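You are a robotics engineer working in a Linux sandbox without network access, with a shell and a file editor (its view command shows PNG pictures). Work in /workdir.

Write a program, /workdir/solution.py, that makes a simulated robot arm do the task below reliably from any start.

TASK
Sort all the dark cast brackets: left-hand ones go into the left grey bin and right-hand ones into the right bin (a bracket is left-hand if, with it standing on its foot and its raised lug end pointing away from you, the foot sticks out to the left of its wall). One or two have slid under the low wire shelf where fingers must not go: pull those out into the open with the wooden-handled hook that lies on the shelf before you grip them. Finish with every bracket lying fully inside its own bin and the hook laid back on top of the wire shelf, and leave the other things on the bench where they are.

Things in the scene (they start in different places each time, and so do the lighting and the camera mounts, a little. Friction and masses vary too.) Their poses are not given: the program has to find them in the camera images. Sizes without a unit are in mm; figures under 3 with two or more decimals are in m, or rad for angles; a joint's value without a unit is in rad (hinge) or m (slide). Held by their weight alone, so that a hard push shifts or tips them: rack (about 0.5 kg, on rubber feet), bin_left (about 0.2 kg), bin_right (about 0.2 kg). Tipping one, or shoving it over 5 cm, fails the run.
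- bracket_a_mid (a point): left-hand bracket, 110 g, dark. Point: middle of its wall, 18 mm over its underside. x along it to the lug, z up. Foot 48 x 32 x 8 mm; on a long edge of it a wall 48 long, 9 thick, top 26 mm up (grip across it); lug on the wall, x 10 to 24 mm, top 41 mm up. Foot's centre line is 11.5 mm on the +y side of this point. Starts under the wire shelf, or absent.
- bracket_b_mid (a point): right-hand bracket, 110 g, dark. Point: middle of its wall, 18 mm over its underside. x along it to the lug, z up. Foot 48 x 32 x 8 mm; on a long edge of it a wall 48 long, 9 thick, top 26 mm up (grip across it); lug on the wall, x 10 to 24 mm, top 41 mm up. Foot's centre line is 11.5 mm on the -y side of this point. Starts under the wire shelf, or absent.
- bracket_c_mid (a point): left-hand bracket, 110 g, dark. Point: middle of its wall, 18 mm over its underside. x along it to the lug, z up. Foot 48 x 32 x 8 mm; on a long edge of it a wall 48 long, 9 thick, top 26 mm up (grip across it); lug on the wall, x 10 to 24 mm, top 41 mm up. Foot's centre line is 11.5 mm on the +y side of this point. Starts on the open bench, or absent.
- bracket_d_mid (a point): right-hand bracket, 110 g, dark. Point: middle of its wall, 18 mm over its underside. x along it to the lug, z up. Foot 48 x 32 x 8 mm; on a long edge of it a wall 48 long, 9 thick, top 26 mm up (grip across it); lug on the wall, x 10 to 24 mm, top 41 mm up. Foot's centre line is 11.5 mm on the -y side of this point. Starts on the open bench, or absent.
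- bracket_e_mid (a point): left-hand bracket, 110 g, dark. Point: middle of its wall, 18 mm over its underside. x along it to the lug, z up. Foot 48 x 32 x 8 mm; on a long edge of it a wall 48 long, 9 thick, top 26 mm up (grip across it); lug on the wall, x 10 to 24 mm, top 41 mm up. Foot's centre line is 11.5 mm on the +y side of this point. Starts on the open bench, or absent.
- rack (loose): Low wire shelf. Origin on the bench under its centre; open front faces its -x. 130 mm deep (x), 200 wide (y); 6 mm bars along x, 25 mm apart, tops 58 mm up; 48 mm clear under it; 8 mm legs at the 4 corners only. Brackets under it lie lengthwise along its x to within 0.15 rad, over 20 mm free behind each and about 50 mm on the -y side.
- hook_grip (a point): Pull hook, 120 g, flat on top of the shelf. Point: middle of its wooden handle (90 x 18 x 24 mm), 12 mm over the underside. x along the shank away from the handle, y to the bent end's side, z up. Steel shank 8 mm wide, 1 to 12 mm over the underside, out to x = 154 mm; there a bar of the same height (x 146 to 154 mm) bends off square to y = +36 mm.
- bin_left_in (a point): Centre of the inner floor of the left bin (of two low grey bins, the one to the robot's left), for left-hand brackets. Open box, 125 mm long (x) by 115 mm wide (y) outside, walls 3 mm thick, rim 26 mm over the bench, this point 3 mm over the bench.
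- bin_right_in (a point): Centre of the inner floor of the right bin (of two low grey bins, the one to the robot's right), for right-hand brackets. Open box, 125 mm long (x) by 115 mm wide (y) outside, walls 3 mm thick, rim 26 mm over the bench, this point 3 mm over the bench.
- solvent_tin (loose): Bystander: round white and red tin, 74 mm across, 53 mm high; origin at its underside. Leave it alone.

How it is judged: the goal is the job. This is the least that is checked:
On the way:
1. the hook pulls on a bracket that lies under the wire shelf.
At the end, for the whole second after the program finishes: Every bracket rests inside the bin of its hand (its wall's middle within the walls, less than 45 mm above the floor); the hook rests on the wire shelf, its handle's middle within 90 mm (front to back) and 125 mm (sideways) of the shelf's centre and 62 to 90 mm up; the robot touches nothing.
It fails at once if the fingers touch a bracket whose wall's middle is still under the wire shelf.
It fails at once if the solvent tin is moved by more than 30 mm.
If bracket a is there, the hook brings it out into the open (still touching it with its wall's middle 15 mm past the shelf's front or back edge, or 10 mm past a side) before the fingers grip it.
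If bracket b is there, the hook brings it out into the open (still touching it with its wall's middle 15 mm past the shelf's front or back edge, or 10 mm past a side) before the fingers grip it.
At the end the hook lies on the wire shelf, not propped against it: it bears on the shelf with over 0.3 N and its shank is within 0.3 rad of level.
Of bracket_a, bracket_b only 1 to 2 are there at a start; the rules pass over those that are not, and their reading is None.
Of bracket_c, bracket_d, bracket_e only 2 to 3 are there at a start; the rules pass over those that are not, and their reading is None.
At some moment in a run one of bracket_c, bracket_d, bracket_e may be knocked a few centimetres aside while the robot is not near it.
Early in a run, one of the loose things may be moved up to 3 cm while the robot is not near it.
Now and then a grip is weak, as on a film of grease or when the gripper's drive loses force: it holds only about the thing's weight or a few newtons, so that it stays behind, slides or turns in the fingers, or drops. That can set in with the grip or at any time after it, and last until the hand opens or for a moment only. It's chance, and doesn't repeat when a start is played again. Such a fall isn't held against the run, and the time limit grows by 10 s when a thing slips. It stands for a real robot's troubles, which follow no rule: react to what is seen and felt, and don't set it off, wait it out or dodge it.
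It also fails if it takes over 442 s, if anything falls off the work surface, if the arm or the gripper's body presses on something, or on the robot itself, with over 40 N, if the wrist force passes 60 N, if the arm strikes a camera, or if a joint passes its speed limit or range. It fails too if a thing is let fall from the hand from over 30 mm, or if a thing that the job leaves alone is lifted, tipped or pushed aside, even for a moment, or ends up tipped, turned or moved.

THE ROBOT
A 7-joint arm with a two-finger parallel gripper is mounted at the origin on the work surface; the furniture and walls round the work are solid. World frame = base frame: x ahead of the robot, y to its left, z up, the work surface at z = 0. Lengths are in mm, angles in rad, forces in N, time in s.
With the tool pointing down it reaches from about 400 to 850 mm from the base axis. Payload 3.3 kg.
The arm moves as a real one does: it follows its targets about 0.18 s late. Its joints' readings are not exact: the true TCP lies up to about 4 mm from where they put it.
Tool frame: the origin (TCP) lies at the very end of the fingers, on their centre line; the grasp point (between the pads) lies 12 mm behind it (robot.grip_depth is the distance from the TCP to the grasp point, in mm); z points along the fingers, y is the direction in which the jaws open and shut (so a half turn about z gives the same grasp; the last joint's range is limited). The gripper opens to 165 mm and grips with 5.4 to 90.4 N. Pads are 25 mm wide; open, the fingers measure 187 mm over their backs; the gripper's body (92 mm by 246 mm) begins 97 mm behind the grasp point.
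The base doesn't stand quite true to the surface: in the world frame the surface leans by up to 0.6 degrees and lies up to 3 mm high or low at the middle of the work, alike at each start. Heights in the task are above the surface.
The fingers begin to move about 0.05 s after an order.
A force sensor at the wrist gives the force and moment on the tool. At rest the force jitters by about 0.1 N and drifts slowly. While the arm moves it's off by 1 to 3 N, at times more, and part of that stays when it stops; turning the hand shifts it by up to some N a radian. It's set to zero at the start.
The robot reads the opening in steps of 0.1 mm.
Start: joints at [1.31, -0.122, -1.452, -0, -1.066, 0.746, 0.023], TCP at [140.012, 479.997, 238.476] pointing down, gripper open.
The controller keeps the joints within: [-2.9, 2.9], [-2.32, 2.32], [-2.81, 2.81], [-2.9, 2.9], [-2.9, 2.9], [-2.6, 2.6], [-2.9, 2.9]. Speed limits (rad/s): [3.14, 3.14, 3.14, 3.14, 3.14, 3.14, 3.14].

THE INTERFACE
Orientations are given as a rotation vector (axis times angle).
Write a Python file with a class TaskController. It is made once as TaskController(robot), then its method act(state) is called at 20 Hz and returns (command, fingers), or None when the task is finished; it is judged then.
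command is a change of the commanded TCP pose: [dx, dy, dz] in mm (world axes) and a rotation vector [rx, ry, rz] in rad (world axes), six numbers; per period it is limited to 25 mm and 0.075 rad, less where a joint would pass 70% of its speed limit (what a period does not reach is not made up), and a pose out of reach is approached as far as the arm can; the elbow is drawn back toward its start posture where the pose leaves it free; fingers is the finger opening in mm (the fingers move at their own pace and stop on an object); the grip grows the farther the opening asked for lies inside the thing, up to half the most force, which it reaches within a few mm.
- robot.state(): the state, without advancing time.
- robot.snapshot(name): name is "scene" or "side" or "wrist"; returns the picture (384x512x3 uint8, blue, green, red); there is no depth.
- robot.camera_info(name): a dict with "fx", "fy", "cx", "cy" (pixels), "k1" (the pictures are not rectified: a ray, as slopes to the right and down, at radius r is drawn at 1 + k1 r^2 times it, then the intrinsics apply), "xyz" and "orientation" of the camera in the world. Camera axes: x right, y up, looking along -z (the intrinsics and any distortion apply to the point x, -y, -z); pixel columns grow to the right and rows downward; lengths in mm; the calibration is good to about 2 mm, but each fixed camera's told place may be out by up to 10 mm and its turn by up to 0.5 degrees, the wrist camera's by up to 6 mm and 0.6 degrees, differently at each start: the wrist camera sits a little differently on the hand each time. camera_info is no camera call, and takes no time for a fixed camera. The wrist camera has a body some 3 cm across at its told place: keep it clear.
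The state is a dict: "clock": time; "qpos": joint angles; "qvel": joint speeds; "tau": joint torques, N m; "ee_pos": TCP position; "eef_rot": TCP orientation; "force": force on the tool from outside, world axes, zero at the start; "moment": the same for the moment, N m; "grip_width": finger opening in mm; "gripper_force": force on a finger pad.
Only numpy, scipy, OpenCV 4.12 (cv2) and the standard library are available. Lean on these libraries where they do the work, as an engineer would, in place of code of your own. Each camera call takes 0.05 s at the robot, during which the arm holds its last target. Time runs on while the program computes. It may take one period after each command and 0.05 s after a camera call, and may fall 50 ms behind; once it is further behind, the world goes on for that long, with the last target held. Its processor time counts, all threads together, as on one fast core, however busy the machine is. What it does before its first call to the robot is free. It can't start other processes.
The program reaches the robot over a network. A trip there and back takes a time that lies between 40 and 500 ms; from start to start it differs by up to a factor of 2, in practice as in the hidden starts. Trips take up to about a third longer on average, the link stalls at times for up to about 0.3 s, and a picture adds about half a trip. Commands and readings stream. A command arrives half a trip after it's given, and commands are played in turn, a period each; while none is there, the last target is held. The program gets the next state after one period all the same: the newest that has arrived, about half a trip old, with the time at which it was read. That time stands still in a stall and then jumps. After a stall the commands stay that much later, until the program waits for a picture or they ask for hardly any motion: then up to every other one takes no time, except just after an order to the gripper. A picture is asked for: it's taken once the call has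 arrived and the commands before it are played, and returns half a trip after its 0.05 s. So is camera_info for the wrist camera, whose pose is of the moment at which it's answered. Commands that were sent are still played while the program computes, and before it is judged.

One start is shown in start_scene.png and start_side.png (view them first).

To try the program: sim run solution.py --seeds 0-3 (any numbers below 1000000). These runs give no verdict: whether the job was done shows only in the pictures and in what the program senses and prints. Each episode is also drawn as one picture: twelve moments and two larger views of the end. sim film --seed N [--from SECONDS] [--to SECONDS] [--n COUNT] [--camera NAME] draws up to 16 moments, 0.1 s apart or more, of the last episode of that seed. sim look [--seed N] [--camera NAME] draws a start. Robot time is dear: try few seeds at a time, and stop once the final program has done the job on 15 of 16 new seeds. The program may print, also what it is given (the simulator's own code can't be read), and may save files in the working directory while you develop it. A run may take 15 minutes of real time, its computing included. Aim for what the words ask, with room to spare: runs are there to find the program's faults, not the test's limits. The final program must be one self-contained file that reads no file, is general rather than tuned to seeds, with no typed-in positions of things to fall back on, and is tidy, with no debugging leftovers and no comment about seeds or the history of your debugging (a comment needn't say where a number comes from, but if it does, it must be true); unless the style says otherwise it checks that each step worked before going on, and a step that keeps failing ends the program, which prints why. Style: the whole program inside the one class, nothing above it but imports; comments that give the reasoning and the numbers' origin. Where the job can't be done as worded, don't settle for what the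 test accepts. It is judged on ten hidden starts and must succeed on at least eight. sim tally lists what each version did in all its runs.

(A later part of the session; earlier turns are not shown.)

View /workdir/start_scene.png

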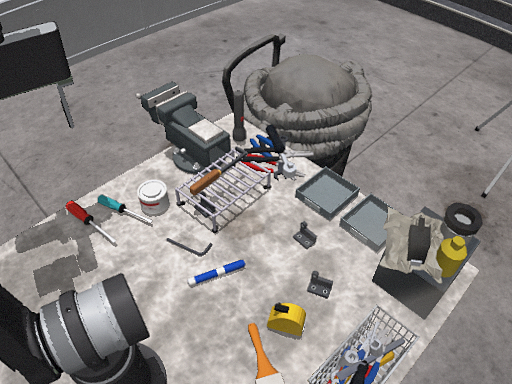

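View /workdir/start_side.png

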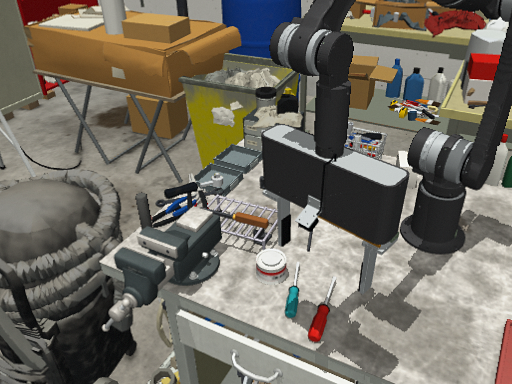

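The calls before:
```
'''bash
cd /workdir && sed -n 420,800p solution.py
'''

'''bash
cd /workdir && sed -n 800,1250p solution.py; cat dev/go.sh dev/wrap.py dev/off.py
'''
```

```text
            k = np.argmax(best)
            found.append((best[k], self.pose(*points[k, :2], 0, yaws[which[k]])))
            best[np.linalg.norm(points - points[k], axis=1) < spacing] = -2
        return found

    def calibrate(self, views):
        """Takes the bench's colour, and corrects the camera's mount so that the bench's marks coincide."""
        self.bench_blue = float(np.median([np.median(view.blue[:150]) for view in views]))
        sift, marks, greys = cv2.SIFT_create(contrastThreshold=0.012), [], []
        for view in views:
            blue = view.blue - self.bench_blue
            other = (cv2.blur(blue, (3, 3)) > 0.03) | (blue < -0.15) | ~view.clear
            bench = 1 - self.grow(other.astype(np.uint8), 4)
            greys.append(view.image[..., 1][bench > 0])
            keys, looks = sift.detectAndCompute(view.image, bench)
            if len(keys) > 10:
                marks.append((view.hand, self.rays(cv2.KeyPoint_convert(keys)), looks))
        shadow, lit = np.percentile(np.concatenate(greys), [0.5, 65])
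        self.too_dark = min(0.85 * shadow, 0.41 * lit)

        def on_bench(change, hand, rays):
            origin = self.out_of(hand, self.mount_pos + change[:3])
            rays = (self.turn(hand) * Rotation.from_rotvec(change[3:] / 1000) * self.mount_rot).apply(rays)
            return origin[:2] - rays[:, :2] * origin[2] / rays[:, 2:]

        pairs, nothing = [], np.zeros(6)
        for (hand_a, rays_a, looks_a), (hand_b, rays_b, looks_b) in itertools.combinations(marks, 2):
            at_a, at_b = on_bench(nothing, hand_a, rays_a), on_bench(nothing, hand_b, rays_b)
            # The told mount is good enough to bring a true pair within 30 mm.
            same = [(m.queryIdx, m.trainIdx) for m, n in cv2.BFMatcher().knnMatch(looks_a, looks_b, k=2)
                    if m.distance < 0.8 * n.distance and np.linalg.norm(at_a[m.queryIdx] - at_b[m.trainIdx]) < 30]
            if same:
                a, b = np.transpose(same)
                pairs.append((hand_a, rays_a[a], hand_b, rays_b[b]))

        def gaps(change):
            # The last term leans toward the told mount: good to a few mm and mrad.
            return np.concatenate([(on_bench(change, *pair[:2]) - on_bench(change, *pair[2:])).ravel()
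                                   for pair in pairs] + [change * 0.1])

        fit = least_squares(gaps, nothing, loss="soft_l1", f_scale=0.5)
        fit = least_squares(gaps, fit.x, loss="cauchy", f_scale=0.7)
        if len(fit.fun) < 60 or np.median(np.abs(fit.fun)) > 1.5:
            raise RuntimeError("the wrist camera could not be calibrated on the bench's marks")
        self.mount_pos = self.mount_pos + fit.x[:3]
        self.mount_rot = Rotation.from_rotvec(fit.x[3:] / 1000) * self.mount_rot
        return [self.make_view(view.image, view.hand, view.opening) for view in views]

    # ------------------------------------------------------------ finding things

    def find_bins(self, views):
        layers = [self.steel_evidence(view) for view in views]
        found = self.search(layers, self.bin_shape, 13, np.arange(-0.3, 0.31, 0.1), 2, 100)
        start = np.concatenate(sorted((pose for _, pose in found), key=lambda pose: -pose[1]))

        def score(both):  # together, as they may stand so close that they look like one
            parts = [self.out_of(pose, self.bin_shape[0]) for pose in both.reshape(2, 6)]
            return self.score(layers, parts, np.zeros(6))

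        for _ in range(2):
            start = self.refine(score, start, [3, 3, 0, 0.04, 0, 0] * 2)[1]
        self.bins = list(start.reshape(2, 6))
        if min(self.agreement(layers, self.bin_shape, pose)[0] for pose in self.bins) < 0.75:
            raise RuntimeError("the two bins were not found")

    def find_shelf(self, views):
        """False if the pictures don't agree on one, as when it was shifted between them."""
        layers = [self.bar_evidence(view) for view in views]
        yaws = np.arange(0, np.pi, 0.05) if self.shelf is None else self.shelf[3] + np.arange(-0.3, 0.31, 0.05)
        contrast, pose = self.search(layers, self.bars, 55, yaws, 1, 0)[0]
        if contrast < 0.7:
            return False
        pose = self.refine(lambda p: self.score(layers, self.bars, p), pose, [2, 2, 0, 0.02, 0, 0])[1]
        # Front and back look alike; the front is the side toward the robot's centre line.
        if np.sin(pose[3]) * pose[1] < 0:
            pose[3] -= np.pi
        self.shelf = pose
        return True

    def hook_score(self, views):
        wood = [self.wood_evidence(view) for view in views]
        steel = [self.steel_evidence(view) for view in views]
        return lambda pose: self.score(wood, self.handle, pose) + self.score(steel, self.steel, pose)

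    def find_hook(self, views):
        """Sets the hook's pose: on the shelf, on the bench or propped between them; None if not seen."""
        wood, score = [self.wood_evidence(view) for view in views], self.hook_score(views)
        low, high = self.HOOK_HALF_HEIGHT, self.SHELF_TOP + self.HOOK_HALF_HEIGHT
        flat = []
        for z in (low, high):
            for _, pose in self.search(wood, self.handle[:1], z, np.arange(0, np.pi, 0.13), 2, 60):
                flat += [self.refine(score, pose + (0, 0, z, end, 0, 0), [3, 3, 0, 0.06, 0, 0]) for end in (0, np.pi)]
        value, pose = max(flat, key=lambda fit: fit[0])
        # After a fall it may lean, lie on its side (bent end down or up) or lie upside down.
        odd = [(pose[2], 0, 0), (28, -0.35, 0), (50, 0.35, 0)]
        if pose[2] == low:
            odd += [(17, -0.16, -np.pi / 2), (9, 0, np.pi / 2), (low, 0, np.pi)]
        best, other = max((self.refine(score, np.r_[pose[:2], z, pose[3], pitch, roll], [4, 4, 8, 0.05, 0.1, 0])
                           for z, pitch, roll in odd), key=lambda fit: fit[0])
        if best > 1.06 * value and np.abs(other[4:]).max() > 0.1:
            pose = other
        steel = [self.steel_evidence(view) for view in views]
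        seen = min(self.agreement(wood, self.handle, pose)[0], self.agreement(steel, self.steel, pose)[0]) > 0.25
        self.hook = pose if seen else None
        if seen:  # the shank has the brackets' colour, whose strength depends on the light
            shank = np.concatenate([view.blue[self.cover(view, self.steel, pose) & view.clear] for view in views])
            self.steel_blue = float(np.clip(np.median(shank), 0.08, 0.18))

    def hole_pairs(self, holes, z=8.5):
        """Poses midway between, and in line with, two holes that lie 26 mm apart at height z."""
        spots = []
        for view, evidence in holes:
            _, _, stats, centres = cv2.connectedComponentsWithStats((evidence > 0.5).astype(np.uint8))
            steel = cv2.blur(self.steel_evidence(view)[1], (15, 15))[tuple(centres[1:, ::-1].astype(int).T)]
            centres = centres[1:][(stats[1:, 4] >= 4) & (stats[1:, 4] < 100) & (steel > 0)]
            if len(centres):
                rays = self.rays(centres) @ view.rot.T
                spots += list(view.pos + rays * (z - view.pos[2]) / rays[:, 2:])
        pairs = []
        for a, b in itertools.combinations(spots, 2):
            middle, (dx, dy, _) = (a + b)[:2] / 2, b - a
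            if abs(np.hypot(dx, dy) - 26) < 2 and all(np.linalg.norm(middle - pair[:2]) > 5 for pair in pairs):
                pairs.append(self.pose(*middle, 0, np.arctan2(dy, dx)))
        return pairs

    def starts_at_holes(self, pair):
        """The four ways in which a standing bracket can have its holes there."""
        return [(model, self.compose(pair + (0, 0, 0, end, 0, 0), self.pose(*-np.vstack(model.holes).mean(0)[:2])))
                for model in self.bracket_models if model.standing for end in (0, np.pi)]

    def starts_at_blob(self, layers, blob):
        """For each way of resting, the two turns that best cover a patch of bracket colour."""
        starts = []
        for model in self.bracket_models:
            if model.standing or not self.under_shelf(blob, 0):
                corners = np.vstack(model.parts)[:, :2]
                centred = self.pose(*-(corners.min(0) + corners.max(0)) / 2)
                poses = [self.compose(self.pose(*blob[:2], 0, yaw), centred) for yaw in np.arange(20) * np.pi / 10]
                values = np.array([self.score(layers, model.parts, pose) for pose in poses])
                peaks = np.flatnonzero((values >= np.roll(values, 1)) & (values >= np.roll(values, -1)))
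                starts += [(model, poses[k]) for k in peaks[np.argsort(-values[peaks])][:2]]
        return starts

    def fit_bracket(self, layers, holes, starts):
        """The best fit from these starts, with its lead (in pixels) over the best fit of the other hand."""
        fits = []
        for model, start in starts:
            def score(pose):  # the holes are small but tell the foot's side, hence their weight
                return self.score(layers, model.parts, pose) + 3 * model.standing * self.score(holes, model.holes, pose)

            fits.append((*self.refine(score, start, [2, 2, 0, 0.08, 0, 0]), model))
        fits.sort(key=lambda fit: -fit[0])
        value, pose, model = fits[0]
        rival = next(fit[0] for fit in fits if fit[2].side != model.side)
        inside, around = self.agreement(layers, model.parts, pose)
        return SimpleNamespace(pose=pose, model=model, value=value, lead=value - rival, inside=inside, around=around,
                               starts=[(fit[2], fit[1]) for fit in fits])

    def find_brackets(self, views, near=None):
        """The brackets outside the bins, or only those near a place.

        A pair of holes gives away a standing one, even if it touches another. Whatever
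        is left of their colour may be one that has toppled or whose holes are hidden.
        """
        bins = [(self.bin_shape, pose) for pose in self.bins]
        layers = self.overrule([self.steel_evidence(view) for view in views],
                               [(self.bars + self.legs, self.shelf), (self.handle + self.steel, self.hook), *bins], 0)
        holes = self.overrule([self.hole_evidence(view) for view in views], bins, 0)
        found = []

        def shapes(brackets):
            return [(bracket.model.parts, bracket.pose) for bracket in brackets]

        def possible(place):  # behind and beside the shelf there is only clutter of the same colour
            return ((self.under_shelf(place, 0) or self.into(self.shelf, place[:3])[0] < self.SHELF_FRONT)
                    and (place[:2] > np.add(self.MAP_CORNER, 30)).all()
                    and (near is None or np.linalg.norm(place[:2] - near[:2]) < 110))

        def accept(fit):
            hulls = [cv2.convexHull(self.outline(bracket, np.zeros(6)).astype(np.float32)) for bracket in (fit, *found)]
            # A neighbour that touches it fills up to a quarter of the band round it.
            if fit.inside > 0.45 and fit.around < -0.4 and all(
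                    cv2.intersectConvexConvex(hulls[0], hull)[0] < 250 for hull in hulls[1:]):
                found.append(fit)

        options = [self.starts_at_holes(pair) for pair in self.hole_pairs(holes) if possible(pair)]
        fits = [self.fit_bracket(layers, holes, starts) for starts in options
                if max(self.score(layers, model.parts, pose) for model, pose in starts) > 200]
        for fit in sorted(fits, key=lambda fit: -fit.value):
            accept(fit)
        patch = [self.box((-23, 23), (-16, 16), [0])]
        rest = self.overrule(layers, shapes(found) + bins, -1)
        for contrast, blob in self.search(rest, patch, 14, np.arange(8) * np.pi / 8, 8, 36):
            if contrast > 0.75 and possible(blob):
                rest = self.overrule(layers, shapes(found), 0)
                fit = self.fit_bracket(rest, holes, self.starts_at_blob(rest, blob))
                if fit.around < -0.6:
                    accept(fit)
        for k, fit in enumerate(found):  # a close neighbour must not be taken for the lug
            close = [other for other in found if 0 < np.linalg.norm(other.pose[:2] - fit.pose[:2]) < 75]
            if close:
                found[k] = self.fit_bracket(self.overrule(layers, shapes(close), 0), holes, fit.starts)
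        return found

    def open_and_hidden(self, views):
        """The brackets in the open, and those under the shelf or too near it for the fingers."""
        found = self.find_brackets(views)
        return ([bracket for bracket in found if not self.under_shelf(bracket.pose, 30)],
                [bracket for bracket in found if self.under_shelf(bracket.pose, 30)])

    def under_shelf(self, point, margin):
        x, y, _ = np.abs(self.into(self.shelf, point[:3]))
        return x < margin - self.SHELF_FRONT and y < 105

    def hook_on_shelf(self):
        if self.hook is None or self.hook[2] < self.SHELF_TOP or abs(self.hook[4]) > 0.1:
            return False
        return all(self.under_shelf(point, 0) for point in self.out_of(self.hook, [(0, 0, 0), (80, 0, 0)]))

    def outline(self, bracket, frame, parts=slice(None)):
        """A bracket's corners seen from above, in the given frame."""
        return self.into(frame, self.out_of(bracket.pose, np.vstack(bracket.model.parts[parts])))[:, :2]

    def look_at(self, place, yaw, left=0.0, z=170.0):
        """A picture with the place in its clear upper half, `left` mm left of the middle."""
        frame = self.pose(*place[:2], z, yaw)
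        goal = self.compose(frame, self.pose(15 - self.mount_pos[0], -left - self.mount_pos[1]))
        goal[:2] *= max(1.0, 360 / np.linalg.norm(goal[:2]))  # no nearer the base than this
        goal[3] = self.heading(goal, [yaw])
        return (yield from self.look(goal))

    def rise(self, z=130.0):
        """Back along the fingers, to where the fingertips clear the shelf and the clutter beside it."""
        if self.target[2] < z:
            yield from self.go(self.at_height(z))

    def take_pictures(self, places):
        yield from self.rise()
        views = []
        for x, y, yaw in places:
            views.append((yield from self.look(self.pose(x, y, self.LOOK_Z, yaw))))
        return views

    # ------------------------------------------------------- sorting one bracket

    def inspect(self, place):
        """The bracket nearest the place, from fresh pictures (None if in doubt), and its neighbours.

        The hand shows in which end the lug stands out at, so it is seen aslant from
        both sides of the wall, and from the ends too if that doesn't decide it.
        """
        def nearest_first():
            return sorted(self.find_brackets(views, place), key=lambda one: np.linalg.norm(one.pose[:2] - place[:2]))

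        yaw = self.heading(place, [place[3], place[3] + np.pi])
        nearer = np.sign(self.into(self.pose(*place[:2], 0, yaw), self.target[:3])[1]) or 1.0
        views = [(yield from self.look_at(place, yaw, -140 * nearer))]
        found = nearest_first()
        if found:  # it may have been knocked aside since it was last seen
            place = found[0].pose
        views.append((yield from self.look_at(place, yaw, 140 * nearer)))
        views.append((yield from self.look_at(place, yaw, 0, 110)))
        found = nearest_first()
        if found and found[0].lead < 120:
            yield from self.rise()
            across = self.heading(place, [yaw + np.pi / 2, yaw - np.pi / 2])
            for left in (140, -140):
                views.append((yield from self.look_at(found[0].pose, across, left)))
            found = nearest_first()
        if not found:
            self.say(f"no bracket made out at {place[:2].round()}")
            return None, []
        bracket = found[0]
        self.say(f"bracket at {bracket.pose[:2].round()}: {('left', 'right')[bracket.model.side]}-hand, "
                 f"{'standing' if bracket.model.standing else 'toppled'} "
                 f"(fit {bracket.inside:.2f}, lead {bracket.lead:.0f})")
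        return (bracket if bracket.inside > 0.55 and bracket.lead > 80 else None), found[1:]

    def finger_room(self, grip, opening, brackets):
        """How far the fingers, 25 x 11 mm and coming straight down, pass from what stands higher than they go."""
        things = [self.out_of(pose, self.bin_shape[0]) for pose in self.bins]
        things += [self.out_of(self.shelf, np.vstack(self.bars))]
        things += [self.out_of(bracket.pose, part) for bracket in brackets for part in bracket.model.parts]
        hulls = [cv2.convexHull(points[:, :2].astype(np.float32)) for points in things
                 if points[:, 2].max() > grip[2] - 2]
        across = [side * (opening / 2 + depth) for side in (-1, 1) for depth in (0, 12)]
        tips = self.out_of(grip, self.box((-13, 0, 13), across, [0]))
        return min([-cv2.pointPolygonTest(hull, tuple(tip[:2]), True) for hull in hulls for tip in tips] + [99.0])

    def grasp(self, grip, width, slack, room, tolerance=3.5):
        """Comes down on the grip pose and closes; True if the fingers hold something that wide."""
        self.opening = width + slack
        # It feels its way from just over the wall or the handle, or from over the shelf if room is short.
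        above = max(grip[2] + 22, self.SHELF_TOP + 14 if room < 4 else 0)
        yield from self.go(self.at_height(np.clip(self.target[2], above + 30, 130), grip))
        yield from self.go(self.at_height(above, grip), 200)
        if (yield from self.lower(grip[2])) > grip[2] + 4:
            self.blocked.append(grip)
        else:
            yield from self.fingers(0.0)
            # A sound grip reads 45 N; nothing is lifted with one that reads a third of that.
            if self.holds(width, tolerance) and self.state["gripper_force"] > 15:
                return True
        self.say(f"no grip: stopped at z = {self.hand[2]:.0f}, opening {self.state['grip_width']:.1f} mm, "
                 f"force {self.state['gripper_force']:.0f} N")
        yield from self.release(width + slack)
        return False

    def release(self, opening):
        yield from self.fingers(opening)
        yield from self.rise()
        self.opening = 10.0

    def free_place(self, side, held, width):
        """The hand's pose in the bin's frame for setting down the outline that it holds.

        The jaws run along the bin, so that the gripper's long body keeps off the
        clutter beside the bins. Brackets are packed 8 mm from the walls into the corners
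        toward the other bin, which leaves room for a third in the middle.
        """
        xs, ys = np.linspace(held.min(0), held.max(0), 5).T
        body = self.box(xs, ys, [0])
        fingers = self.box((-13, 0, 13), (-width / 2 - 15, width / 2 + 15), [0])
        places = self.box(np.arange(-45, 46), np.arange(-40, 41), [0])
        options = []
        for yaw in (np.pi / 2, -np.pi / 2):
            points = places[:, None] + self.out_of(self.pose(0, 0, 0, yaw), np.vstack([body, fingers]))
            to_wall = (self.BIN_INNER - np.abs(points[..., :2])).min(2)
            gaps = np.minimum(to_wall, 8.0)
            for other in self.standing_in_bins + self.lying_in_bins:
                # Whichever way round it stands, a bracket is within 24 x 22 mm of its holes' middle.
                # Grazing it matters less than landing on the rim, so 4 mm from it is enough.
                local = self.into(other, self.out_of(self.bins[side], points))[..., :2]
                gaps = np.minimum(gaps, (np.abs(local) - (24, 22)).max(2) + 4)
            x, y, _ = points[:, :len(body)].mean(1).T
            worth = (20 * gaps.min(1) + 5 * gaps[:, len(body):].min(1) - 1e4 * (to_wall.min(1) < 4)
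                     + np.abs(x) + y * (2 * side - 1) - abs(yaw - self.target[3]))
            options.append((worth.max(), self.pose(*places[np.argmax(worth)], yaw)))
        return max(options, key=lambda option: option[0])[1]

    def choose_grip(self, bracket, neighbours):
        """(pose, width, room) of the first grip that leaves the fingers room, else of the one that leaves most."""
        options = []
        for grip, width in bracket.model.grips:
            grip = self.compose(bracket.pose, grip)
            grip[3] = self.heading(grip, [grip[3], grip[3] + np.pi])
            failures = sum(np.linalg.norm(grip[:3] - tried[:3]) < 6 for tried in self.blocked)
            options.append((grip, width, min(self.finger_room(grip, width + 16, neighbours), 4.0) - 50 * failures))
        return max(options, key=lambda option: option[2])

    def sort(self, bracket):
        """Takes one bracket from the open bench to its bin; True if it is seen to lie there."""
        for _ in range(3):
            yield from self.rise()
            bracket, neighbours = yield from self.inspect(bracket.pose)
            if bracket is None or self.under_shelf(bracket.pose, 30):
                return False
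            grip, width, room = self.choose_grip(bracket, neighbours)
            if (yield from self.grasp(grip, width, 16, room)):
                break
        else:
            return False
        side = bracket.model.side
        place = self.free_place(side, self.outline(bracket, grip), width)
        high, low = grip[2] + self.CARRY, grip[2] + self.BIN_FLOOR
        # It goes in over the front wall, so that it is never above the other bin.
        route = [self.at_height(high), self.compose(self.bins[side], np.r_[-110, place[1], high, place[3:]]),
                 self.compose(self.bins[side], place + (0, 0, high, 0, 0, 0))]
        for goal in route:
            yield from self.go(goal, 220)
            if goal is not route[1]:
                yield from self.settle()
            if not self.holds(width):
                break
        else:
            # One that has slid in the fingers lands up to their 13 mm of hold early.
            if (yield from self.lower(low - 1)) > low + 15 and self.holds(width):
                self.say("the bracket met something in the bin: taking it back")
                for goal in route[::-1]:
                    yield from self.go(goal, 220)
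                yield from self.lower(grip[2] - 1)
```

```text
                yield from self.lower(grip[2] - 1)
                yield from self.release(width + 8)
                yield from self.look_at_bins()
                return False
        dropped = not self.holds(width)
        if dropped:
            self.say("the bracket slipped from the fingers")
        yield from self.release(width + 8)
        return (yield from self.check_bins(side, dropped))

    def look_at_bins(self):
        self.bins_view, = yield from self.take_pictures(self.SURVEY[-1:])
        self.find_bins([self.bins_view])
        pairs = self.hole_pairs([self.hole_evidence(self.bins_view)], 8.5 + self.BIN_FLOOR)
        self.standing_in_bins = [pair for pair in pairs for pose in self.bins
                                 if (np.abs(self.into(pose, pair[:3])[:2]) < self.BIN_INNER).all()]

    def bin_news(self, before, after, side):
        """Where the picture has changed in and round a bin, as points in its frame (one a mm)."""
        change = np.log(after.image[..., 1] + 4.0) - np.log(before.image[..., 1] + 4.0)
        changed = np.abs(cv2.GaussianBlur(change - np.median(change), (0, 0), 1.5)) > 0.2
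        changed &= self.steel_evidence(after)[1] > 0  # leaves out shadows on the bench
        changed = cv2.morphologyEx(changed.astype(np.uint8), cv2.MORPH_OPEN, np.ones((4, 4), np.uint8))
        points = np.mgrid[-100:101, -62:63, 20:21].reshape(3, -1).T
        pixels = self.project(after, self.out_of(self.bins[side], points)).astype(np.float32)
        return points[cv2.remap(changed, pixels[None], None, cv2.INTER_NEAREST)[0] > 0, :2]

    def check_bins(self, side, dropped):
        """True if one more bracket lies in that bin.

        The bins have the brackets' colour, so this compares two pictures from the same pose.
        """
        before, standing = self.bins_view, len(self.standing_in_bins)
        for _ in range(3):
            yield from self.look_at_bins()
            news = self.bin_news(before, self.bins_view, side)
            inside = (np.abs(news) < self.BIN_INNER).all(1)
            on_front_rim = news[np.abs(news[:, 0] + self.BIN_INNER[0] + 3) < 3]
            if not dropped or inside.sum() < 400 or len(on_front_rim) < 60:
                break
            self.say("a dropped bracket leans on the bin's rim: pushing it in")
            yield from self.push_off_rim(side, on_front_rim[:, 1].mean())
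        else:
            raise RuntimeError("a dropped bracket stays on the bin's rim")
        if inside.sum() < 400:  # a third of a bracket's foot
            strays = self.bin_news(before, self.bins_view, 1 - side)
            if (np.abs(strays) < self.BIN_INNER).all(1).sum() > 900:
                raise RuntimeError("a dropped bracket has bounced into the wrong bin")
            return False
        if len(self.standing_in_bins) <= standing:  # it doesn't show its holes
            self.lying_in_bins.append(self.compose(self.bins[side], self.pose(*np.median(news[inside], axis=0))))
        self.sorted[side] += 1
        self.say(f"{self.sorted[side]} in the {('left', 'right')[side]} bin")
        return True

    def push_off_rim(self, side, y):
        """Sweeps the shut fingers inward over the front rim, 4 mm above it."""
        rim = -self.BIN_INNER[0]
        self.opening = 0.0
        start, end = (self.compose(self.bins[side], self.pose(rim + x, y, 30)) for x in (-45, 0))
        yield from self.go(start + (0, 0, 60, 0, 0, 0))
        if (yield from self.lower(start[2])) < start[2] + 5:
            yield from self.move(end, 30, 6)
            yield from self.move(start, 60, 6)
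        yield from self.release(10.0)

    # ---------------------------------------------------------------- the hook

    def hand_for_hook(self, frame, x, y, underside, yaw=0.0):
        """The hand pose that puts the handle's middle at (x, y) in a frame on the bench."""
        hook = self.compose(frame, self.pose(x, y, underside + self.HOOK_HALF_HEIGHT, yaw))
        hand = self.compose(hook, self.pose(*self.HOOK_GRIP))
        hand[3] = self.heading(hand, [hand[3]])
        return hand

    def hook_held(self):
        return self.holds(18.0)

    def hook_seated(self):
        """Looks whether the hook still sits in the fingers as it was gripped: neither slid nor drooped."""
        view = yield from self.look()
        if not self.hook_held():
            self.say("the hook slipped from the fingers")
            return False
        score = self.hook_score([view])
        seat = self.compose(view.hand, self.pose(*-self.HOOK_GRIP))
        fits = [self.refine(lambda shift: score(self.compose(seat, shift)), self.pose(0, 0, 0, 0, droop),
                            [3, 0, 0, 0, 0.05, 0]) for droop in (0, 0.2, 0.45)]
        slide, _, _, _, droop, _ = max(fits, key=lambda fit: fit[0])[1]
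        seated = abs(slide) < 6 and abs(droop) < 0.13
        if not seated:
            self.say(f"the hook has slid {slide:.0f} mm and turned {droop:.2f} rad in the fingers")
        return seated

    def carry_hook(self, *route, speed=200.0, limit=6.0):
        """False if the hook snags or is lost; it then stays where that was felt."""
        for goal in route:
            if not (yield from self.move(goal, speed, limit)) or not self.hook_held():
                self.say("the hook snagged" if self.hook_held() else "the hook slipped from the fingers")
                return False
        return True

    def set_hook_down(self):
        """Lays the hook on the shelf if its weight is over it, else on the bench, and lets go."""
        if self.hook_held():
            spots = self.out_of(self.target, [(0, 0, 0), (70, 0, 0), (146, 0, 0), (146, 36, 0)])
            over = [self.target[2] > self.SHELF_TOP and self.under_shelf(spot, 0) for spot in spots]
            surface = self.SHELF_TOP if all(over[:2]) else 0.0
            if any(over) and not surface:  # half over the shelf: it would be left propped on it
                yield from self.go(self.at_height(self.target[2] + 35))
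                yield from self.go(np.r_[self.parking()[:2], self.target[2], self.parking()[3:]], 150)
            z = surface + self.HOOK_HALF_HEIGHT + self.HOOK_GRIP[2]
            # A drooping hook lands on its tip, and takes some 5 N there to turn level in the fingers.
            yield from self.lower(z - 1, 15.0)
        yield from self.release(40.0)

    def parking(self):
        """The hook across the shelf's front, beyond where the brackets are pulled to."""
        return self.hand_for_hook(self.shelf, self.SHELF_FRONT - 160, 75, self.SHELF_TOP + 22, -np.pi / 2)

    def lane(self, bracket, others):
        """The y in the shelf's frame at which the shank goes in on the bracket's -y side.

        The hook spans -4 to +36 mm about its shank. It passes midway between the bracket
        and the next one or the shelf's leg, but no more than 10 mm from the bracket. It
        goes in above the brackets' feet, so it keeps a little nearer a foot than a wall.
        """
        lanes = []
        for parts in (slice(None), slice(1, None)):  # with and without the feet
            bound = max([-88.0] + [self.outline(other, self.shelf, parts)[:, 1].max() for other in others])
            own = self.outline(bracket, self.shelf, parts)[:, 1].min()
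            lanes.append(max((own + bound) / 2 - 16, own - 46))
        return lanes[0] + np.clip(lanes[1] - lanes[0], -3, 3)

    def slant(self, y):
        """The turn from the shelf's x axis that draws something reaching out to y clear of the leg at 92 mm."""
        return np.clip((y - 62) / 100, 0, 0.18)

    def draw(self, goal):
        """Slowly and with a light touch, as about 3 N on a leg is enough to drag the shelf along."""
        yield from self.settle()
        return (yield from self.carry_hook(goal, speed=50, limit=2.6))

    def pull(self, bracket, others):
        """Reaches in beside the bracket, moves the bent end behind it and draws it out."""
        outline, lane = self.outline(bracket, self.shelf), self.lane(bracket, others)
        near, far, slant = outline[:, 0].min(), outline[:, 0].max(), self.slant(outline[:, 1].max())
        slanted = self.shelf + (0, 0, 0, slant, 0, 0)
        outline = self.outline(bracket, slanted)
        # Places are those of the handle's middle: the bent end lies 146 to 154 mm ahead of it.
        behind, beside = outline[:, 0].max() - 146, outline[:, 1].min() - 4
        out = behind - (far - self.SHELF_FRONT + 42) / np.cos(slant)  # leaves it 42 mm clear of the shelf

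        def at(frame, x, y, underside):
            hand = self.hand_for_hook(frame, x, y, underside)
            # The fingers, 25 mm wide and 42 mm over their backs, stay outside the shelf.
            excess = self.into(self.shelf, hand[:3])[0] + 16 + 21 * (frame[3] - self.shelf[3]) - self.SHELF_FRONT
            return self.hand_for_hook(frame, x - max(excess, 0), y, underside)

        outside = (self.shelf, min(near, self.SHELF_FRONT) - 12 - 154, lane)
        if not ((yield from self.carry_hook(at(*outside, self.CARRY))) and (yield from self.hook_seated())):
            return False
        # Touching the bench levels the hook, should it droop by less than the camera can see.
        bench = at(*outside, 0)[2]
        yield from self.go(at(*outside, 12), 100)
        if (yield from self.lower(bench - 1)) > bench + 3:
            self.say("the hook touched down too early")
            return False
        # In above the feet; then down, so that the bent end bears on the foot and can't turn the bracket.
        reach = [at(*outside, 11), at(self.shelf, far + 9 - 146, lane, 11), at(slanted, behind + 8, beside - 8, 11),
                 at(slanted, behind + 8, beside - 8, 2), at(slanted, behind + 8, beside - 2.5, 2)]
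        leave = [at(slanted, out + 7, beside - 7, 2), at(slanted, out + 7, beside - 7, self.CARRY)]
        return ((yield from self.carry_hook(*reach, speed=80))
                and (yield from self.draw(at(slanted, out, beside - 2.5, 2)))
                and (yield from self.hook_seated())  # had it slid, it would now lift the shelf
                and (yield from self.carry_hook(*leave, speed=80)))

    def drag_hook_clear(self, grip, room):
        """Frees a hook that fell too near the shelf, by leaning the hand so that a finger gets in under the edge."""
        away = -np.sign(self.into(grip, self.shelf[:3])[1])
        lean = self.pose(*grip[:2], 15, grip[3], 0, -0.55 * away)  # at this height the outer finger clears the bench
        shift = np.r_[self.turn(lean * (0, 0, 0, 1, 0, 0)).apply([0, away * (20 - room), 0]), 0, 0, 0]
        if (yield from self.grasp(lean, 22.0, 12, room, tolerance=9)):  # on its faces or on its edges
            yield from self.move(lean + shift + (0, 0, 3, 0, 0, 0), 40, 6)
            yield from self.release(40.0)

    def right_hook(self, grip, roll, room):
        """Takes a hook that lies on its side to the open bench and tilts it until it drops flat."""
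        if (yield from self.grasp(grip + (0, 0, 2, 0, 0, 0), 24.0, 14, room)):
            # High enough for a bent end that hangs down; placed so that the tilted gripper clears the shelf.
            spot = self.hand_for_hook(self.shelf, self.SHELF_FRONT - 160 - 30 * np.sign(roll), 55, 90, -np.pi / 2)
            tilted = spot - (0, 0, 45, 0, 0, 0.8 * np.sign(roll))
            if (yield from self.carry_hook(self.at_height(spot[2]), spot, tilted)):
                yield from self.lower(28.0)  # the gripper's body is then 15 mm over the bench
                yield from self.release(40.0)

    def take_hook(self, in_open, hidden):
        """Grips the hook where it lies and brings it clear of the shelf; drops from `hidden` what comes with it."""
        roll = self.hook[5]
        if abs(roll) > 2:
            raise RuntimeError("the hook has fallen upside down, and the hand can't turn it over")
        grip = self.compose(np.r_[self.hook[:5], 0], self.pose(*self.HOOK_GRIP))
        grip[3] = self.heading(grip, [grip[3]])
        if abs(grip[3] - np.arctan2(grip[1], grip[0])) > 2.7:
            raise RuntimeError("the hook has fallen so that the wrist can't turn to it")
        slack = 20 if self.finger_room(grip, 38, in_open) > 2 else 10
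        room = self.finger_room(grip, 18 + slack, in_open)
        beside_shelf = self.under_shelf(grip, 30) and abs(np.sin(grip[3] - self.shelf[3])) > 0.5
        if room < 0 and beside_shelf:
            self.say("the hook lies against the shelf: dragging it clear")
            yield from self.drag_hook_clear(grip, room)
            return False
        if roll:
            self.say("the hook lies on its side: turning it back")
            yield from self.right_hook(grip, roll, room)
            return False
        if not (yield from self.grasp(grip, 18.0, slack, room)):
            return False
        tips = self.out_of(self.hook, [(154, 0, 0), (154, 36, 0)])
        if tips[:, 2].max() < 45 and any(self.under_shelf(tip, 10) for tip in tips):
            # It was left under the shelf: back out, with any bracket it is behind.
            caught = [np.abs(self.into(self.hook, bracket.pose[:3])[:2] - (100, 20)) < (46, 20) for bracket in hidden]
            hidden[:] = [bracket for bracket, inside in zip(hidden, caught) if not inside.all()]
            x, y, _ = self.into(self.shelf, tips).max(0)
            inward = np.r_[self.turn(self.shelf + (0, 0, 0, self.slant(y + 4), 0, 0)).apply([1, 0, 0]), 0, 0, 0]
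            raised = grip + (0, 0, 2, 0, 0, 0)
            out = raised - (x - self.SHELF_FRONT + 36) * inward
            if not ((yield from self.carry_hook(raised)) and (yield from self.draw(out))
                    and (yield from self.carry_hook(out + 7 * inward))):
                return False
        if self.hook[2] < 20 and abs(self.wrap(self.hook[3] - self.shelf[3])) < 0.3:  # already pointing at the shelf
            return (yield from self.carry_hook(self.at_height(grip[2] + self.CARRY), speed=120))
        lifted = self.at_height(max(self.parking()[2], grip[2] + 22))
        return ((yield from self.carry_hook(lifted, np.r_[lifted[:4], 0, 0], speed=120))
                and (yield from self.hook_seated())
                and (yield from self.carry_hook(self.parking())))

    def use_hook(self, in_open, hidden):
        """Pulls the brackets out and brings the hook over its place; stops at the first mishap."""
        if not (yield from self.take_hook(in_open, hidden)):
            return
        # From +y to -y, so that none that is out lies in the hand's way to the next.
        hidden.sort(key=lambda bracket: -self.into(self.shelf, bracket.pose[:3])[1])
        for k, bracket in enumerate(hidden):
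            self.say(f"pulling out the bracket at {bracket.pose[:2].round()}")
            if not (yield from self.pull(bracket, hidden[k + 1:])):
                return
        # It lies across the bars, with the whole of its length on the shelf.
        if (yield from self.carry_hook(self.parking())) and (yield from self.hook_seated()):
            yield from self.carry_hook(self.hand_for_hook(self.shelf, -12, 57, self.SHELF_TOP + 22, -np.pi / 2))

    def look_at_shelf(self):
        """Finds the shelf, the hook and the brackets under and before the shelf, from close by."""
        yield from self.rise()
        across, along = self.shelf[3] - np.pi / 2, self.shelf[3]
        views = []
        # The bars and the hook hide different parts of the brackets from each of these.
        for x, y, yaw, left in [(0, 45, across, 80), (0, -10, across, -20), (0, 20, along, 0), (-145, 20, along, 0)]:
            views.append((yield from self.look_at(self.out_of(self.shelf, (x, y, 0)), yaw, left)))
        if not self.find_shelf(views):
            raise RuntimeError("the wire shelf is no longer to be seen")
        self.find_hook(views)
        if not self.hook_on_shelf():
            place = self.out_of(self.shelf, (-170, 0, 0)) if self.hook is None else self.out_of(self.hook, (20, 0, 0))
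            for yaw, left in ((along, 60), (across, -60)):
                views.append((yield from self.look_at(place, yaw, left)))
            self.find_hook(views)
        if self.hook is None:
            raise RuntimeError("the hook is nowhere to be seen")
        return self.open_and_hidden(views)

    def clear_shelf(self):
        """Pulls out what is under the shelf and lays the hook back, unless a bracket in the open is in the way.

        Returns the brackets now in the open, and whether the shelf is clear.
        """
        for _ in range(6):
            in_open, hidden = yield from self.look_at_shelf()
            self.say(f"{len(hidden)} under the shelf, hook {'on' if self.hook_on_shelf() else 'off'} the shelf")
            if self.hook_on_shelf() and (in_open or not hidden):
                return in_open, not hidden
            yield from self.use_hook(in_open, hidden)
            yield from self.set_hook_down()
        raise RuntimeError("the work with the hook keeps failing")

    # ------------------------------------------------------------------ the job

    def do_job(self):
        # The first command moves the arm by its readings' error; the commands count from there.
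        yield from self.pause(1.5)
        self.target = self.target + self.lag()
        views = self.calibrate((yield from self.take_pictures(self.SURVEY)))
        self.bins_view = views[-1]
        self.find_bins(views[-1:])
        total, shelf_done = 0, False
        for _ in range(7):
            if self.find_shelf(views):
                if not shelf_done:
                    self.find_hook(views)
                in_open, hidden = self.open_and_hidden(views)
                self.say(f"{len(in_open)} in the open, {len(hidden)} under the shelf")
                total = max(total, sum(self.sorted) + len(in_open) + len(hidden))
                shelf_done = not hidden and self.hook_on_shelf()
                if shelf_done and not in_open:
                    if sum(self.sorted) < total:
                        raise RuntimeError("a bracket seen earlier is neither in its bin nor on the bench")
                    return
                # The open bench goes first, as the hook needs the room.
                while (yield from self.sort_all(in_open)) and not shelf_done:
                    in_open, shelf_done = yield from self.clear_shelf()
            views = yield from self.take_pictures(self.SURVEY[3::-1])
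        raise RuntimeError("a bracket could not be sorted" if total else "the wire shelf was not found")

    def sort_all(self, brackets):
        done = True
        for bracket in brackets:
            done &= yield from self.sort(bracket)
        return done

    def run(self):
        try:
            yield from self.do_job()
            self.say(f"done: {self.sorted[0]} left-hand and {self.sorted[1]} right-hand brackets sorted")
        except RuntimeError as why:
            self.say(f"stopped: {why}")
#!/bin/bash
cat solution.py dev/wrap.py $2 > dev/run.py; sim run dev/run.py --seeds $1

np.set_printoptions(suppress=True)
import pickle as _pk
_Base=TaskController
class TaskController(_Base):
    def __init__(s,robot):
        s.D=[]; s.log=[]; s.tag='%d'%abs(robot.camera_info('scene')['xyz'][0]*1000)
        super().__init__(robot); s.st0=robot.state(); print('tag',s.tag,s.st0['ee_pos'])
    def act(s,st):
        try: r=super().act(st)
        except Exception:
            import traceback; print(traceback.format_exc()); r=None
        s.log.append((st['clock'],s.hand,s.target,st['force'],st['grip_width'],st['gripper_force'],s.opening,st['qpos'],st['moment']))
        if r is None or (st['clock']>420 and not hasattr(s,'sv')): s.sv=1; _pk.dump(dict(D=s.D,log=s.log,lens=s.lens,st0=s.st0),open('data/r%s.pkl'%s.tag,'wb'))
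        return r
    def look(s,goal=None):
        v=yield from super().look(goal)
        s.D.append(dict(t=s.state['clock'],im=v.image,hand=v.hand,w=v.opening,shelf=s.shelf,hook=s.hook,bins=s.bins))
        return v
    def calibrate(s,V):
        p,r=s.mount_pos,s.mount_rot; o=super().calibrate(V); print('mount',(s.mount_pos-p).round(1),((s.mount_rot*r.inv()).as_rotvec()*1000).round(1)); return o
    def fingers(s,o):
        yield from super().fingers(o)
        if o==0 and s.state["gripper_force"]<44: s.say('  closed w %.1f f %.1f'%(s.state['grip_width'],s.state['gripper_force']))
    def lower(s,z,*a):
        r=yield from super().lower(z,*a); r>z+1.6 and s.say("  lower %.1f -> %.1f"%(z,r)); return r
    def find_shelf(s,V):
        r=super().find_shelf(V); s.say("  shelf %s"%(r and s.shelf[[0,1,3]].round(2))); return r
    def find_hook(s,V):
        super().find_hook(V); s.say('  hook %s'%(None if s.hook is None else s.hook.round(2)))
    def pull(s,b,o):
        for x in [b]+o:
            q=s.outline(x,s.shelf); s.say('  in shelf: %s %s side %d in %.2f lead %.0f'%(q.min(0).round(1),q.max(0).round(1),x.model.side,x.inside,x.lead))
        return (yield from super().pull(b,o))
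    def draw(s,g):
        n=len(s.log); r=yield from super().draw(g); F=np.array([l[3] for l in s.log[n:]]); f=F[0]; o=[]
        for x in F: f=.6*f+.4*x; o.append(f)
        o=np.array(o); s.say('  draw force span %s'%np.ptp(o,axis=0).round(1)); return r
import sys,pickle,time; sys.path.insert(0,'.')
import numpy as np, cv2
from solution import TaskController as T
np.set_printoptions(precision=2,suppress=True,linewidth=160)
if not hasattr(T,'run'): T.run=lambda s:None
def load(f):
    D=pickle.load(open(f,'rb'))[0]; W=[d for d in D if d['name']=='wrist']
    class Rb:
        def camera_info(s,n): return W[0]['c']
        def state(s): return W[0]['st']
    t=T(Rb()); return t,W
def mk(t,W):
    V=[]
    for d in W: t.read(d['st']); V.append(t.make_view(d['im'],t.hand,d['st']['grip_width']))
    return V
def draw(t,v,things,k=2):
    im=np.clip(v.image*np.where(v.clear,1.5,.9)[...,None],0,255).astype(np.uint8); im=cv2.resize(im,None,fx=k,fy=k,interpolation=cv2.INTER_CUBIC)
    for parts,pose,col in things:
        if pose is None: continue
        for p in parts:
            px=(t.project(v,t.out_of(pose,p))+.5)*k-.5
            cv2.polylines(im,[cv2.convexHull(np.round(px*16).astype(np.int32))],True,col,1,cv2.LINE_AA,4)
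    return im
def sheet(ims,n=2,f='m.png'):
    ims=list(ims)
    while len(ims)%n: ims.append(ims[0]*0)
    cv2.imwrite(f,np.vstack([np.hstack(ims[i:i+n]) for i in range(0,len(ims),n)]))
def scene(t,B=()):
    return [(t.bars+t.legs,t.shelf,(0,255,0)),(t.handle+t.steel,t.hook,(255,0,255))]+[(t.bin_shape,b,(0,255,255)) for b in t.bins or []]+[(b.model.parts,b.pose,(0,0,255)) for b in B]
class tm:
    def __init__(s,n): s.n=n
    def __enter__(s): s.t=time.process_time()
    def __exit__(s,*a): print('   [%s %.2fs]'%(s.n,time.process_time()-s.t))
def loadrun(tag):
    r=pickle.load(open('data/r%s.pkl'%tag,'rb'))
    class Rb:
        def camera_info(s,n): return r['lens']
        def state(s): return r['st0']
    t=T(Rb()); t.calibrate([t.make_view(d['im'],d['hand'],d['w']) for d in r['D'][:6]])
    V=[t.make_view(d['im'],d['hand'],d['w']) for d in r['D']]
    for v,d in zip(V,r['D']): v.t=d['t']; v.d=d
    return t,V,r
def crop(t,v,B,c=None):
    import copy
    u,w=t.project(v,np.array([np.r_[(B[0].pose if c is None else c)[:2],12]]))[0].astype(int); o=[]
    for im in (v.image,(t.steel_evidence(v)[1][...,None]*80+80+t.hole_evidence(v)[1][...,None]*(0,0,150)).clip(0,255).astype(np.uint8)):
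        x=copy.copy(v); x.image=im; d=draw(t,x,[(b.model.parts,b.pose,(0,255,0)) for b in B],3); d=cv2.copyMakeBorder(d,600,600,600,600,0)
        o.append(d[max(w*3+450,0):w*3+750,max(u*3+450,0):u*3+750] if 0<u<512 and 0<w<384 else np.zeros((300,300,3),np.uint8))
    return np.vstack(o)
```

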